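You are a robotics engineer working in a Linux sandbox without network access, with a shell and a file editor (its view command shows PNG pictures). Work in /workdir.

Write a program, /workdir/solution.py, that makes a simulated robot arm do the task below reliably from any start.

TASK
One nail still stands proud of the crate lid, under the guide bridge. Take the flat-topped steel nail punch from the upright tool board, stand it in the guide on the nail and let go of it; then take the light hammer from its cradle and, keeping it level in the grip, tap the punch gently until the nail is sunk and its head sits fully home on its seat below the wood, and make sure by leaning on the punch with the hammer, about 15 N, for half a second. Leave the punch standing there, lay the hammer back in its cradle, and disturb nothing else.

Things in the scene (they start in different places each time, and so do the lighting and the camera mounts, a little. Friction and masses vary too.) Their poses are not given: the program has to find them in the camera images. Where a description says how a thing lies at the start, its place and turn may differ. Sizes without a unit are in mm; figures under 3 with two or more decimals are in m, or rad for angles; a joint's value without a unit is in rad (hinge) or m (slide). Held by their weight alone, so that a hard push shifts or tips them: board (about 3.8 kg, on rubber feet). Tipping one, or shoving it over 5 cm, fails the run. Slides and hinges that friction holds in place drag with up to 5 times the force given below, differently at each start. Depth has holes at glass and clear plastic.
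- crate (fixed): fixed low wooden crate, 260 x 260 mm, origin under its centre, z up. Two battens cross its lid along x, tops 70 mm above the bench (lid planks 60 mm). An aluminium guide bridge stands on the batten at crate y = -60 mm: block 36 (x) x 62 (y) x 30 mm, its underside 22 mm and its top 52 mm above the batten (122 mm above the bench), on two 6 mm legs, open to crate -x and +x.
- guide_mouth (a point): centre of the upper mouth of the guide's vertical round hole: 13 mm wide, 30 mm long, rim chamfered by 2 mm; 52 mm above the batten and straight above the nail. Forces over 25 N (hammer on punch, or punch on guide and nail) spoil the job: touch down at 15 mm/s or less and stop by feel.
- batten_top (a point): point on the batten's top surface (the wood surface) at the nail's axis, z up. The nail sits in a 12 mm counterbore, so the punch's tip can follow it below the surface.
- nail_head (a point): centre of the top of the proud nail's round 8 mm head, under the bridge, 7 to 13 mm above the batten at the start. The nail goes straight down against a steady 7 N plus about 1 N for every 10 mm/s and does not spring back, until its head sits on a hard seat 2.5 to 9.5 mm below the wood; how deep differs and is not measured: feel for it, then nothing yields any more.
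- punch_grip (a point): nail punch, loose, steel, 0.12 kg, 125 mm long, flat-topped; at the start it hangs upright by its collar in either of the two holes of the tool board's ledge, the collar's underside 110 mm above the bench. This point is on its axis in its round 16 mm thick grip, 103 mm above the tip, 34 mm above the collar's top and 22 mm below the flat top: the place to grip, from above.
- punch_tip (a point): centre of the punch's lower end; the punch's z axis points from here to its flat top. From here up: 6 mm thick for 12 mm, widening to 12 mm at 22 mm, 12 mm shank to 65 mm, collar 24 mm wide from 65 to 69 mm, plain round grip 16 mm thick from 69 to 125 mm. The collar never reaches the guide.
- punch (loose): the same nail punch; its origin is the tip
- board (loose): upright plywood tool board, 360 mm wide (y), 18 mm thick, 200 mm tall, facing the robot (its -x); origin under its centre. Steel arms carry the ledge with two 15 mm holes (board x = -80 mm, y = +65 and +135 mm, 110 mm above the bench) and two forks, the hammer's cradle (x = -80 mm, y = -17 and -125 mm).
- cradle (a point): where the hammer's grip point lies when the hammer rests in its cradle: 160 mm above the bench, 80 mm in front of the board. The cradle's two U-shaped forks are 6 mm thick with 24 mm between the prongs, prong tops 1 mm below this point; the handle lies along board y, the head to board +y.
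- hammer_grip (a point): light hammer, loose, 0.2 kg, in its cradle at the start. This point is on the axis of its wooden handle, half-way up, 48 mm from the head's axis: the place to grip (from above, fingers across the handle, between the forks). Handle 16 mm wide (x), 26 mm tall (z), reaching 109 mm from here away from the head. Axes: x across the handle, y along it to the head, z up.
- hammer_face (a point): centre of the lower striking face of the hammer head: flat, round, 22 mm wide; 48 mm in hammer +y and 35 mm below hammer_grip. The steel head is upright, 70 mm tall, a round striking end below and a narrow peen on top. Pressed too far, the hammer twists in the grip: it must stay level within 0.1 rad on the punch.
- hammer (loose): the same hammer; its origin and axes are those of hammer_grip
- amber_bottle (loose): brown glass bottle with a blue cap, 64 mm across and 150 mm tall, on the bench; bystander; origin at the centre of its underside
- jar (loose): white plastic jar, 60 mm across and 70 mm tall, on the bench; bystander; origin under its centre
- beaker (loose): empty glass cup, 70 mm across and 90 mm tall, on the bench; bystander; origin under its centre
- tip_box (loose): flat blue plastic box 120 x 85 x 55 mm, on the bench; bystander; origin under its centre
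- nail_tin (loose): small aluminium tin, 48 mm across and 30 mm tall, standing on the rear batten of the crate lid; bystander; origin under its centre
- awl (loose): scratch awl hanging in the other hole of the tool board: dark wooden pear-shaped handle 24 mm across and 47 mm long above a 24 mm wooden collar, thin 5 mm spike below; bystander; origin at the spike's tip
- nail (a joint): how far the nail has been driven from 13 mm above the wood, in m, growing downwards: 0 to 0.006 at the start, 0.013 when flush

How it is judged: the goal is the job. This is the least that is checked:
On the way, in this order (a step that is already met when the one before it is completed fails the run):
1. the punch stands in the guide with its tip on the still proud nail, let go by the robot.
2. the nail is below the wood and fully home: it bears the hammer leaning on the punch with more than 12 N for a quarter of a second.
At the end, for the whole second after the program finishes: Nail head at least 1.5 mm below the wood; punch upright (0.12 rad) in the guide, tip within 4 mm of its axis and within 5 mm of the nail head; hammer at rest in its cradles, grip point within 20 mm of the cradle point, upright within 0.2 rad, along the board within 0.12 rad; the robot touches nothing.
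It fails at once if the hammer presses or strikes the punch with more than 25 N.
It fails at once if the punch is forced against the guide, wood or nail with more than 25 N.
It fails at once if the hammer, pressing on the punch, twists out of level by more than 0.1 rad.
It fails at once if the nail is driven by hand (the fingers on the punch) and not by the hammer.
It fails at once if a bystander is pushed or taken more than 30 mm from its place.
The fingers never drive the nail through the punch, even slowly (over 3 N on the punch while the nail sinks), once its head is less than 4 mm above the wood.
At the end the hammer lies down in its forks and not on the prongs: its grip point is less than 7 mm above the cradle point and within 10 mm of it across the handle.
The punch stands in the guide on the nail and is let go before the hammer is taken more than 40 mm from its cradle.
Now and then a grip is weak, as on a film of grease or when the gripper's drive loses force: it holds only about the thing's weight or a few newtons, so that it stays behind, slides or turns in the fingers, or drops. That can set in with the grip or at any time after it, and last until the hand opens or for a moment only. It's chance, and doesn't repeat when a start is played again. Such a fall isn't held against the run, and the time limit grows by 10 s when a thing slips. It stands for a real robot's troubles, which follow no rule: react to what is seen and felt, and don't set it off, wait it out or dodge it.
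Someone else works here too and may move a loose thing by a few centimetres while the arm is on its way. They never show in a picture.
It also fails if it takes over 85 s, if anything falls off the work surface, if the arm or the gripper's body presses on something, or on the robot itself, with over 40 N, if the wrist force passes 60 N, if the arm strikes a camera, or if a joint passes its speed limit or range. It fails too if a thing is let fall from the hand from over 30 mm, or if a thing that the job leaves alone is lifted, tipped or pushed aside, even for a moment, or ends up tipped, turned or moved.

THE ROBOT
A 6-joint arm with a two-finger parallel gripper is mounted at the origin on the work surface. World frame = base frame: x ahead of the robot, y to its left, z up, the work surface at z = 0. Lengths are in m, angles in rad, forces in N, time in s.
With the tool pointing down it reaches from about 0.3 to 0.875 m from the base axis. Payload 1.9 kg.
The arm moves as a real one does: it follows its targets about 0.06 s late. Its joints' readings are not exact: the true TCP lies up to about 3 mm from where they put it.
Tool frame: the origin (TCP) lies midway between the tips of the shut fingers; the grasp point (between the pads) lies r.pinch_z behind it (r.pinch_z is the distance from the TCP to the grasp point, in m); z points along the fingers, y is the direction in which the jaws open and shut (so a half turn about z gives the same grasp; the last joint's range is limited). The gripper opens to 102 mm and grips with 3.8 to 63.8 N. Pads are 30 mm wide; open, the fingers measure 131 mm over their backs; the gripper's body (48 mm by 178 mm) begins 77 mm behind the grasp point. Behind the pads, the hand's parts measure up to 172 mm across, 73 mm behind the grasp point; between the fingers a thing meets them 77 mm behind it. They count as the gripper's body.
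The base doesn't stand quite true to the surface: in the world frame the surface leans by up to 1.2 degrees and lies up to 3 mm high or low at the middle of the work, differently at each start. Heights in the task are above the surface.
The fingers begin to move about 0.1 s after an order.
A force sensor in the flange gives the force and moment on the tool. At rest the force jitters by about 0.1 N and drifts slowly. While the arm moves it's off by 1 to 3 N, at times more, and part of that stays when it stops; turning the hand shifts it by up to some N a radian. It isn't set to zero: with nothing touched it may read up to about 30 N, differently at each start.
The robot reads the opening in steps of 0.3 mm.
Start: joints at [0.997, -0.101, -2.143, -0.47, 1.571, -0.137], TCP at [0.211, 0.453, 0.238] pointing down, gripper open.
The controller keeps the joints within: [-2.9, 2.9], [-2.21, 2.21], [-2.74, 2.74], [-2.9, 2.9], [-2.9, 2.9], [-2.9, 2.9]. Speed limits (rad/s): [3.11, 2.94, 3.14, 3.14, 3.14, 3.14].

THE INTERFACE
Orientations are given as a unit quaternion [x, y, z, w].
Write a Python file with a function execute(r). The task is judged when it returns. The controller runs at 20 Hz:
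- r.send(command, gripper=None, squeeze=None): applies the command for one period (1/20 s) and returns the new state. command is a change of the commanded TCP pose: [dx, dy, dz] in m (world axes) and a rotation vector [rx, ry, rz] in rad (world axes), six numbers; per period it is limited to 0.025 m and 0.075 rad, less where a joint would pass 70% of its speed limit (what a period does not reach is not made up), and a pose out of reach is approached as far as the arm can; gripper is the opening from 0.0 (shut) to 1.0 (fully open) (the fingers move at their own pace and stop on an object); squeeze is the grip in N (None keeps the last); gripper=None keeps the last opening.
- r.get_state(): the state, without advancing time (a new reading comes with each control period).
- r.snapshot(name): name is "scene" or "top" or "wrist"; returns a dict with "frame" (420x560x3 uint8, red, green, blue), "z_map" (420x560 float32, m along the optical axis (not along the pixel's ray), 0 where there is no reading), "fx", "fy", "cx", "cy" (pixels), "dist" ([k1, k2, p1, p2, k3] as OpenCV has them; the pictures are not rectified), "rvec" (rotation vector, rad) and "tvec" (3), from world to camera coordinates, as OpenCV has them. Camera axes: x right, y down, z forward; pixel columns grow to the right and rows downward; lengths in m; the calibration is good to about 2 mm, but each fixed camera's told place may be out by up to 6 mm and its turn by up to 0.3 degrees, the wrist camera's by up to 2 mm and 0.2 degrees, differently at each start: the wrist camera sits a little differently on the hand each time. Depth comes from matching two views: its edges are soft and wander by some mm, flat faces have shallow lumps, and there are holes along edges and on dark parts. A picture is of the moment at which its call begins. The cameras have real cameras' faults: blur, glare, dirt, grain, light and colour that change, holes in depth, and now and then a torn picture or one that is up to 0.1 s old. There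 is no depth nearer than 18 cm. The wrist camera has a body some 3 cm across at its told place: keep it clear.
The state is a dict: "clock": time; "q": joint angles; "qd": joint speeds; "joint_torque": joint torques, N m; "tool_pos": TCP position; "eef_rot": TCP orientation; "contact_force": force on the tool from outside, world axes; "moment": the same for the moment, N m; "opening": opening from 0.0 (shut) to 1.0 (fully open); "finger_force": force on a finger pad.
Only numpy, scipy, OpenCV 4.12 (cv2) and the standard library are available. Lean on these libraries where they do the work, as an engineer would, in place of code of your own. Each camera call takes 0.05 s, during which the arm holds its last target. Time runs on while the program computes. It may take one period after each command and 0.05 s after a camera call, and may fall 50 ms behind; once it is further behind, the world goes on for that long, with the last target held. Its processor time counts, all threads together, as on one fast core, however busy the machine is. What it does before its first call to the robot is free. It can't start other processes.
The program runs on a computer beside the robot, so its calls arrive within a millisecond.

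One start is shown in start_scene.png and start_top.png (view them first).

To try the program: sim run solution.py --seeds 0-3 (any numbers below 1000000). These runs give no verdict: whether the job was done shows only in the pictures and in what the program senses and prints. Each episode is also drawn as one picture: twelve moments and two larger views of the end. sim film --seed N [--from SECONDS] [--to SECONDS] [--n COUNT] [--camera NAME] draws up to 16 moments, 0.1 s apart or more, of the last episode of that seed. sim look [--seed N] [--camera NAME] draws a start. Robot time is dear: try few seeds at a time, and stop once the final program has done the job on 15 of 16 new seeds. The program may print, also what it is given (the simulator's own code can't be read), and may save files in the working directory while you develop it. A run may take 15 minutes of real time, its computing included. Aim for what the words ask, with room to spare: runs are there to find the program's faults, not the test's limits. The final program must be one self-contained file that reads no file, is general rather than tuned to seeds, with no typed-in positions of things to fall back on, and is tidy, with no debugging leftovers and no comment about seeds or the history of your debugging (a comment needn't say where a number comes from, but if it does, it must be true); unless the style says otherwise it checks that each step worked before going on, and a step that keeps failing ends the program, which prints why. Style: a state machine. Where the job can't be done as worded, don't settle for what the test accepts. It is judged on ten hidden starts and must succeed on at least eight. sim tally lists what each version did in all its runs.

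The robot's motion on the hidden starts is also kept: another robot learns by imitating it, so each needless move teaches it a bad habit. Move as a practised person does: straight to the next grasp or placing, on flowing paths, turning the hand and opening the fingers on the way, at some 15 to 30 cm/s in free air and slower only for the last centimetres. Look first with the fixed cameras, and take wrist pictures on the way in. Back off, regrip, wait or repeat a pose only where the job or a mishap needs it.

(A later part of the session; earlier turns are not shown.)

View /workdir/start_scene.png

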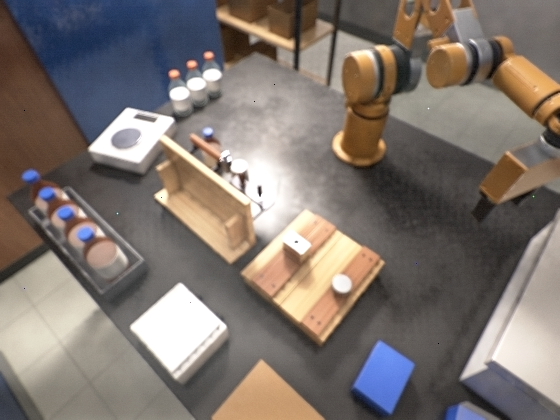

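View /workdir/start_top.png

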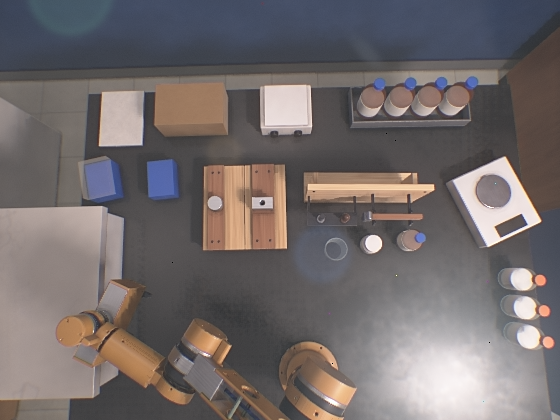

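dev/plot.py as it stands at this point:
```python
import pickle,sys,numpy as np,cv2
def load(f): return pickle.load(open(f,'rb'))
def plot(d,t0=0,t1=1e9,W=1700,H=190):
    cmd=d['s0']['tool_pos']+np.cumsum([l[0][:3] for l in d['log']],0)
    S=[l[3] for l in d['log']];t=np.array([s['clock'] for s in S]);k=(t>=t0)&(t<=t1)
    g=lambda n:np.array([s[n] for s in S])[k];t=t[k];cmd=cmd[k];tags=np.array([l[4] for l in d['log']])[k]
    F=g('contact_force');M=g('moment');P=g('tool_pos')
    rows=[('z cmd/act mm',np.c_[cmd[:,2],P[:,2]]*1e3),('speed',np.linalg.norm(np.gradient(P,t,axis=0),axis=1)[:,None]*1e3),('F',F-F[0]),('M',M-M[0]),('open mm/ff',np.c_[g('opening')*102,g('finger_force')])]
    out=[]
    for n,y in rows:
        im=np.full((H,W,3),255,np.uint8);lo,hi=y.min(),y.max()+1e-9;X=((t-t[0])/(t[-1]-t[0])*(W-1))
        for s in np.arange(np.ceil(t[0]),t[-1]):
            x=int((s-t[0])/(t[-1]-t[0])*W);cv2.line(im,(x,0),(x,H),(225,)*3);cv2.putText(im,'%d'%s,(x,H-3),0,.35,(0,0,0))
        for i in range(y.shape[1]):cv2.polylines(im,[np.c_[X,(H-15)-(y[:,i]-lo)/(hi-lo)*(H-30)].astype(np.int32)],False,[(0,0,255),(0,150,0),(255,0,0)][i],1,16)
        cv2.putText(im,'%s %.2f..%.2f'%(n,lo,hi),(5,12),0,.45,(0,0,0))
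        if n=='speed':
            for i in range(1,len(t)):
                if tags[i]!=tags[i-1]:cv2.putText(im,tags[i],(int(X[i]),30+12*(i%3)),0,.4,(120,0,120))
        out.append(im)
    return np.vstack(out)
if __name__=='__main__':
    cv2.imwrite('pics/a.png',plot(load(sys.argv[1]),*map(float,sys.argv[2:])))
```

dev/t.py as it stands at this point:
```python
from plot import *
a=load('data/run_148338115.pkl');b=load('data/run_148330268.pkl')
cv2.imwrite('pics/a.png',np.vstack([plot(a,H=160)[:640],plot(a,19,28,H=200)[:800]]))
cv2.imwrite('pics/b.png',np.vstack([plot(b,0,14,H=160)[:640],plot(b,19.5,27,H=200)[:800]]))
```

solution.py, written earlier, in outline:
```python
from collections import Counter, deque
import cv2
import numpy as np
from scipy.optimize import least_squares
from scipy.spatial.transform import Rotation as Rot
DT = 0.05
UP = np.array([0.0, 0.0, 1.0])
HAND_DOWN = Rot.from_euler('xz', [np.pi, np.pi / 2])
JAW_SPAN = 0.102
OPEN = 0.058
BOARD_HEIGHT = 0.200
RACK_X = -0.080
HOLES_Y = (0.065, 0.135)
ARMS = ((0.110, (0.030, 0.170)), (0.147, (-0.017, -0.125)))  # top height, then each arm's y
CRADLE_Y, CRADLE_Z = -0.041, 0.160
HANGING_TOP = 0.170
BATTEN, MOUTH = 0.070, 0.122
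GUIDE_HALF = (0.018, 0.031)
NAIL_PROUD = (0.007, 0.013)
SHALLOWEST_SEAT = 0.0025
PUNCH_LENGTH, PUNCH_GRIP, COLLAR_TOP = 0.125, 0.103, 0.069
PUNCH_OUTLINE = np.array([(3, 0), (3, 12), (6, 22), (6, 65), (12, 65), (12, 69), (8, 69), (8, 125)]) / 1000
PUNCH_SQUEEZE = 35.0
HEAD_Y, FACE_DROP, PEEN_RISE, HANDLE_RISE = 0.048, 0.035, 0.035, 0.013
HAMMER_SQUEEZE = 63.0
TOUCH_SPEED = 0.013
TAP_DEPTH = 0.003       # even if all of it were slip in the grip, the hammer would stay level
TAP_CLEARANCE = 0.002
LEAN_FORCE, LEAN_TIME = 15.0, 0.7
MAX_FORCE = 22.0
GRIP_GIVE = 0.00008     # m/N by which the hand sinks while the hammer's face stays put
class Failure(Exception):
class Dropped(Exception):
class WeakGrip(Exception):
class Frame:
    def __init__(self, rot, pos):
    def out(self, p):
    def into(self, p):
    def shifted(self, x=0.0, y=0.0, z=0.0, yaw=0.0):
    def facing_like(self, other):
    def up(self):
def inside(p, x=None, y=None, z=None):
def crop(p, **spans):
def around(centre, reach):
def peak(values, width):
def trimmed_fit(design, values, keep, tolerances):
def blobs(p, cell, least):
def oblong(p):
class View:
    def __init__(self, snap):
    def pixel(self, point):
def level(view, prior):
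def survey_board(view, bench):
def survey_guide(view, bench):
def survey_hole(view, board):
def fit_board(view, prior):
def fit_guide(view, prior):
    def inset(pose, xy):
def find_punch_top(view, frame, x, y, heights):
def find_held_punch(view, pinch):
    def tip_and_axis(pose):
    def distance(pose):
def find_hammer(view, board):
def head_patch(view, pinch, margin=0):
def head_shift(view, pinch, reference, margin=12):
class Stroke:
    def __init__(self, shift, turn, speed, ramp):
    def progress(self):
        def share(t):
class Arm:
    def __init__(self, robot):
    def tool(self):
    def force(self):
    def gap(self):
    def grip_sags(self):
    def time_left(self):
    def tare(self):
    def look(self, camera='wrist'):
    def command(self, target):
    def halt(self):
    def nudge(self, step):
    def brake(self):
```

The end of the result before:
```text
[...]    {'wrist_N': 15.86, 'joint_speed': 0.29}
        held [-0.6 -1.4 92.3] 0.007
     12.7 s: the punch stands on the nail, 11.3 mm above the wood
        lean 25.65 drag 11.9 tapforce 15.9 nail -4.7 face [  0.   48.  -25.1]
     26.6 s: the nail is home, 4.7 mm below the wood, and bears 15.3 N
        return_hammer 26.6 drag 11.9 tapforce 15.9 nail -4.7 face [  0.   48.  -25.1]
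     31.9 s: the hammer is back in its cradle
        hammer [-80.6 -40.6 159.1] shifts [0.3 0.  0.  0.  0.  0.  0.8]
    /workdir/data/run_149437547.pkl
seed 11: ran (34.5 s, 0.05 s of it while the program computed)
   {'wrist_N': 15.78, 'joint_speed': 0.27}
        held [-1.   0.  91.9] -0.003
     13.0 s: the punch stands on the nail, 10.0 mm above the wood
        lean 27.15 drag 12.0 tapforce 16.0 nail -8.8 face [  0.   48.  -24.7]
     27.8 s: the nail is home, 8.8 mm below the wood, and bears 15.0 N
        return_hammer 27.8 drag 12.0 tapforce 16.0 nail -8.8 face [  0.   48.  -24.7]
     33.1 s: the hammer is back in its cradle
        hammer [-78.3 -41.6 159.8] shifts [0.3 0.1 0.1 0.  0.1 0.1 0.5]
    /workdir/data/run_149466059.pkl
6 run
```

```bash
cd /workdir; cat > dev/t.py <<'E'
import sys;sys.path.insert(0,'.')
from plot import *
from solution import *
np.set_printoptions(precision=2,suppress=True,linewidth=200)
d=load('data/run_149309833.pkl')
row=[cv2.resize(p['frame'][140:270,265:335,::-1],None,fx=4,fy=4,interpolation=0) for n,p,s,t in d['pics'] if n=='wrist' and t in('grip_hammer','carry_hammer','tap','settle','reach_hammer')]
print([(t,round(s['clock'],1)) for n,p,s,t in d['pics']])
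row=[r for r in row][2:];row=row[:6]
im=np.full((700,1680,3),255,np.uint8)
for j,f in enumerate(['data/run_149163055.pkl','data/run_149192289.pkl']):
    d=load(f);S=[l[3] for l in d['log'] if l[4] in('tap','lean')];z=np.array([s['tool_pos'][2] for s in S]);F=np.array([s['contact_force'][2] for s in S]);F-=F[0];z=(z[0]-z)*1e3
    cv2.polylines(im,[np.c_[z*65+20,330+350*j-F*14].astype(np.int32)],False,(0,0,0))
    for x in range(26):cv2.line(im,(20+65*x,0),(20+65*x,700),(0,200,0) if x%5 else (255,0,0))
cv2.imwrite('pics/a.png',np.vstack([np.hstack(row),im]))
d=load('data/run_149179457.pkl');cv2.imwrite('pics/b.png',np.vstack([plot(d,H=200)[:800]]))
E
python3 dev/t.py
```

View /workdir/pics/a.png

View /workdir/pics/b.png

```text
[('', 0.0), ('survey', 0.1), ('reach_punch', 2.8), ('reach_punch', 3.2), ('lift_punch', 5.2), ('carry_punch', 6.5), ('carry_punch', 6.9), ('release_punch', 12.7), ('reach_hammer', 14.4), ('reach_hammer', 14.8), ('grip_hammer', 16.1), ('carry_hammer', 18.2), ('carry_hammer', 18.2), ('return_hammer', 20.1), ('return_hammer', 20.5), ('reach_hammer', 24.0), ('reach_hammer', 24.4), ('grip_hammer', 25.7), ('carry_hammer', 27.8), ('carry_hammer', 27.9), ('return_hammer', 29.7), ('return_hammer', 30.1), ('reach_hammer', 33.6), ('reach_hammer', 34.0), ('grip_hammer', 35.3), ('carry_hammer', 37.4), ('tap', 39.2), ('tap', 40.4), ('tap', 41.5), ('tap', 42.8), ('return_hammer', 45.5), ('return_hammer', 45.9), ('release_hammer', 48.5)]
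```

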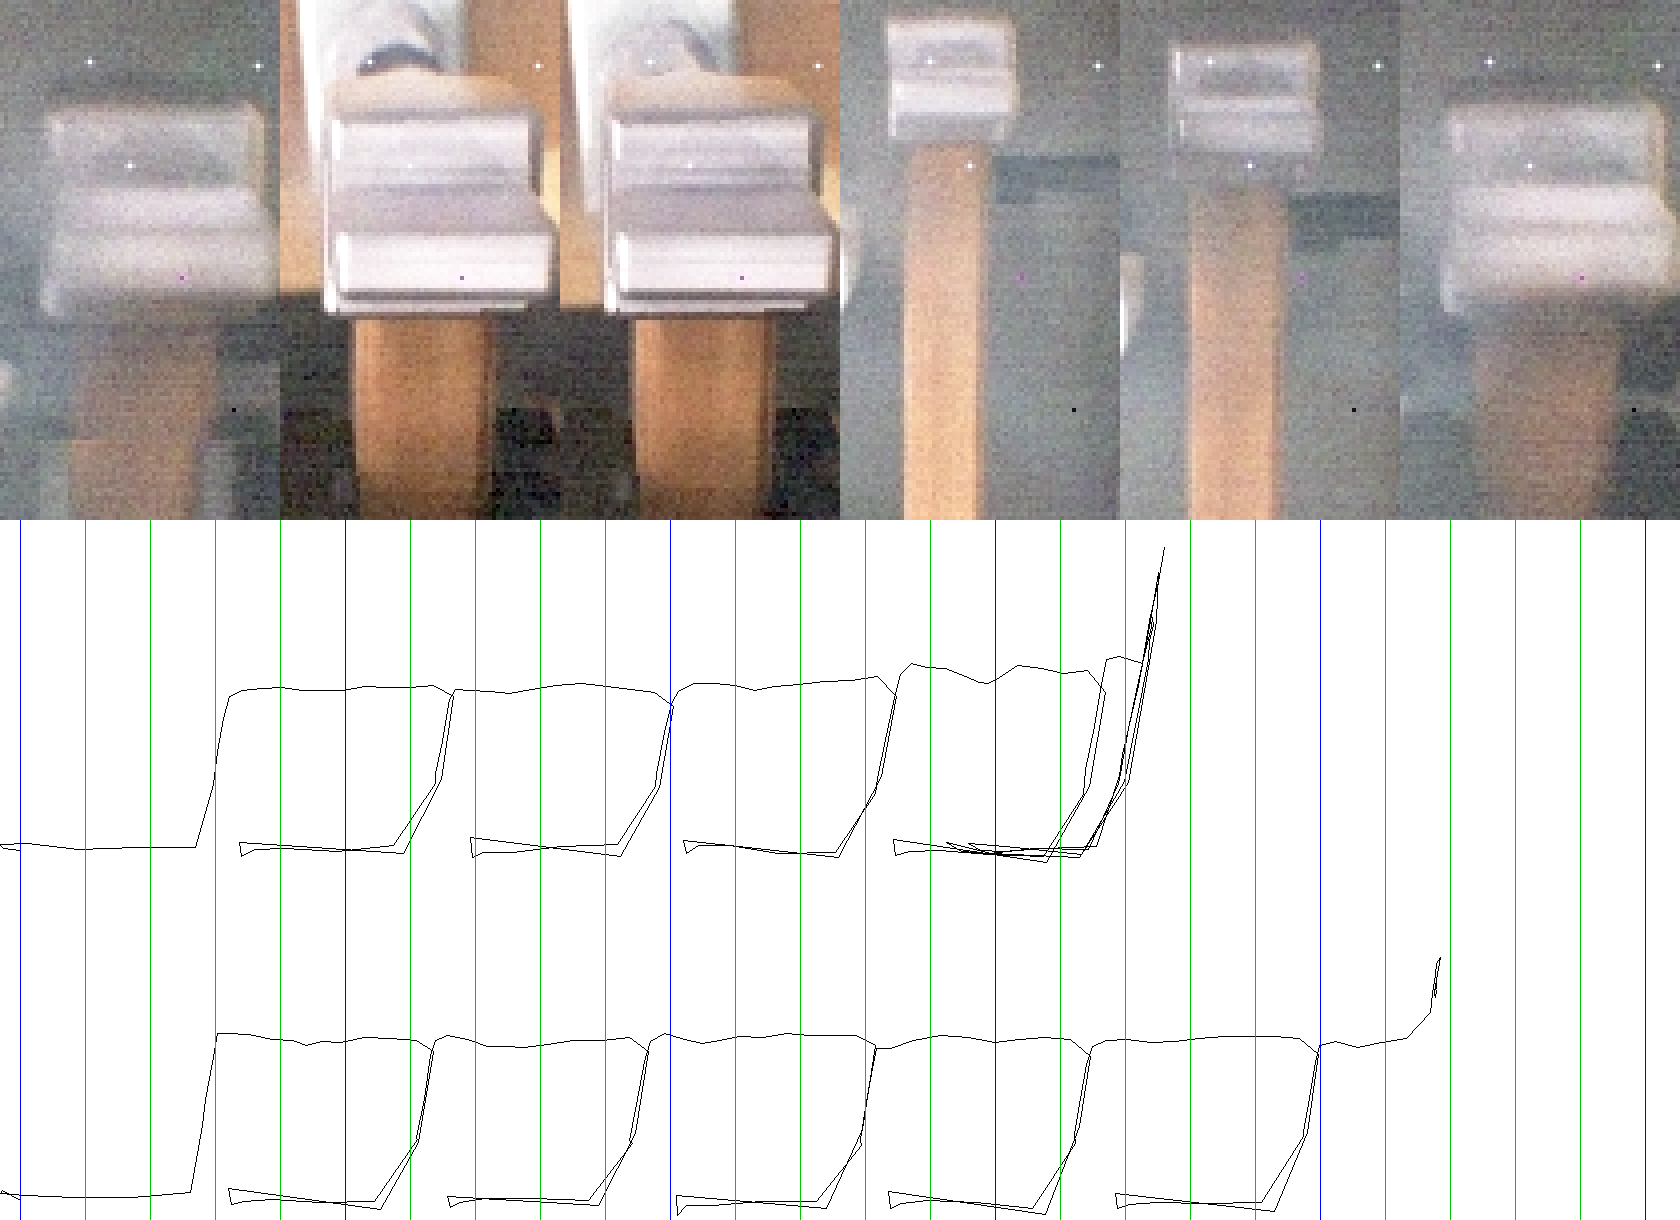

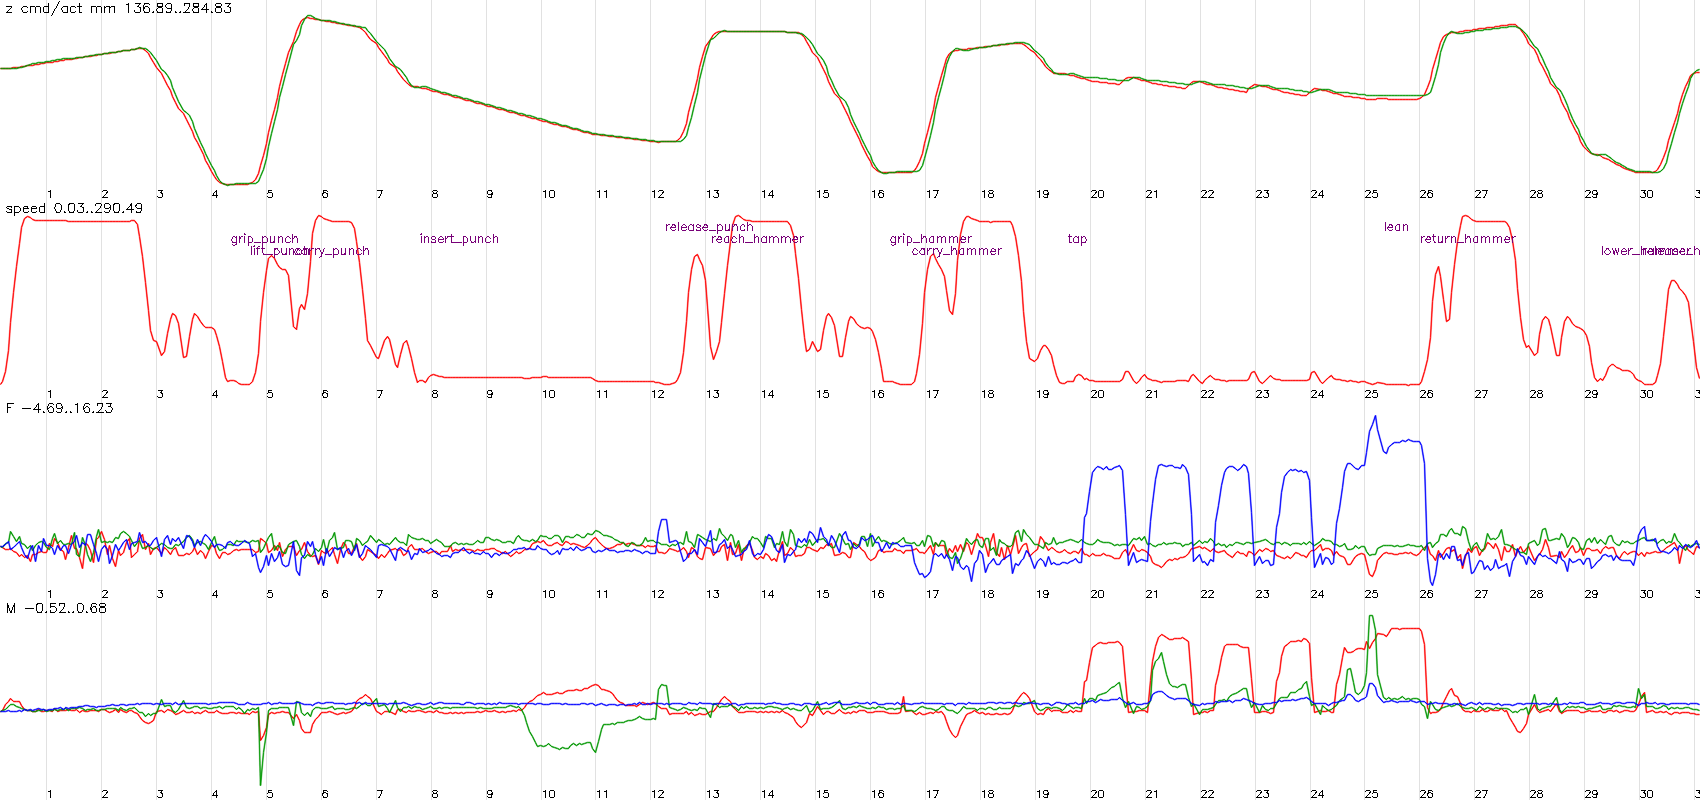

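```bash
cd /workdir; cat > dev/t.py <<'E'
import sys,glob;sys.path.insert(0,'.')
from plot import *
from solution import *
np.set_printoptions(precision=1,suppress=True,linewidth=200)
ims=[]
for f in sorted(glob.glob('data/run_14[89]*')):
    d=load(f);P=d['pics'];v=View(P[1][1]);be=level(v,Frame(Rot.identity(),[.45,0,0])).shifted(x=-.45);g=survey_guide(v,be)
    cam=View(P[0][1]).camera;T=Frame(Rot.from_quat(P[0][2]['eef_rot']),P[0][2]['tool_pos']);M=Frame(cam.rot.inv()*T.rot,cam.into(T.pos))
    def V(p):
        v=View(p);v.tool=Frame(v.camera.rot*M.rot,v.camera.out(M.pos));return v
    v=V([p for p in P if p[3]=='carry_punch'][-1][1]);G=fit_guide(v,g);held=find_held_punch(v,.0115)
    s=[l[3] for l in d['log'] if l[4]=='insert_punch'][-1];tip=G.into(Frame(Rot.from_quat(s['eef_rot']),s['tool_pos']).out(held[0]))
    v=V([p for p in P if p[3]=='release_punch'][-1][1]);L=level(v,G);top=find_punch_top(v,L,0,0,(.19,.22))
    q=L.into(v.points);gt=np.median(crop(q,x=(-.015,.015),y=(-.03,.03),z=(.117,.127))[:,2])
    col=[]
    for p in P:
        if p[3]=='tap':
            q=G.into(V(p[1]).points);r=np.hypot(q[:,0],q[:,1]);gz=np.median(q[(r>.016)&(r<.028)&(abs(q[:,2]-.122)<.004),2]);c=q[(r<.0125)&(q[:,2]>.127)&(q[:,2]<.155),2]
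            col.append((peak(c,.002)[0]-gz-.017)*1e3 if len(c)>5 else np.nan)
    print(f,'touch %.1f  top %.1f guide top %.1f'%((tip[2]-.07)*1e3,(top[2]-.195)*1e3,gt*1e3),np.array(col))
    # depth silhouette
    out=[]
    for p in P:
        if p[3] in('grip_hammer','carry_hammer','tap','return_hammer'):
            z=p[1]['z_map'];m=(z[130:240,262:312]>0).mean(1);r=130+np.max(np.flatnonzero(m>.3),initial=0);out.append(r+1)
    print('     ',*out)
    ims.append(np.hstack([(p[1]['z_map'][130:270,240:350]>0).astype(np.uint8)*255 for p in P if p[3] in('grip_hammer','carry_hammer','tap')][:3]))
ims=[cv2.resize(i,None,fx=1.6,fy=1.6) for i in ims[:9]]
cv2.imwrite('pics/a.png',np.vstack([np.hstack(ims[i:i+3]) for i in(0,3,6)]))
E
python3 dev/t.py
```

View /workdir/pics/a.png

```text
data/run_148318540.pkl touch 8.1  top 8.0 guide top 122.0 [ 4.6  1.1 -2.4 -4.3]
      156 159 158 159 159 159 156 156 156
data/run_148328974.pkl touch 14.1  top 10.7 guide top 121.9 [ 7.5  3.8  0.4 -3.  -6.5 -6.5]
      159 159 157 159 157 157 158 158 157 159 157
data/run_148330268.pkl touch 9.8  top 9.3 guide top 121.4 [ 6.8  3.2 -0.  -2. ]
      157 158 158 158 157 159 157 157 157
data/run_148338115.pkl touch 10.1  top 10.3 guide top 122.1 [ 6.7  3.3  0.1 -3.8 -6.5]
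      159 159 156 156 156 157 157 159 156 159
data/run_149163055.pkl touch 12.6  top 12.4 guide top 121.9 [ 8.9  5.7  2.3 -1.  -1.7 -1.8 -1.8]
      157 157 157 157 157 157 158 159 158
data/run_149179457.pkl touch 7.4  top 7.0 guide top 121.5 [ 5.   1.5 -1.8 -5.1 -7.7]
      156 158 158 159 159 159 158 156 159
data/run_149192289.pkl touch 12.2  top 11.8 guide top 121.6 [ 9.2  5.8  2.3 -1.1 -4.5 -6.5]
      156 158 159 159 159 157 156 158 158 159
data/run_149309833.pkl touch 7.7  top 7.4 guide top 121.8 [ 4.5  1.2 -2.4 -5. ]
      157 157 157 157 157 156 156 159 159 156 157 157 159 157 157 158 157 157
data/run_149437547.pkl touch 11.8  top 11.3 guide top 121.4 [ 8.8  5.6  2.2 -1.6 -4.7 -4.8]
      156 158 158 158 156 157 158 158 156 156
data/run_149466059.pkl touch 10.2  top 10.0 guide top 121.9 [ 6.8  3.3 -0.  -3.3 -6.4 -9.2]
      157 160 156 160 157 159 157 159 157 160
```

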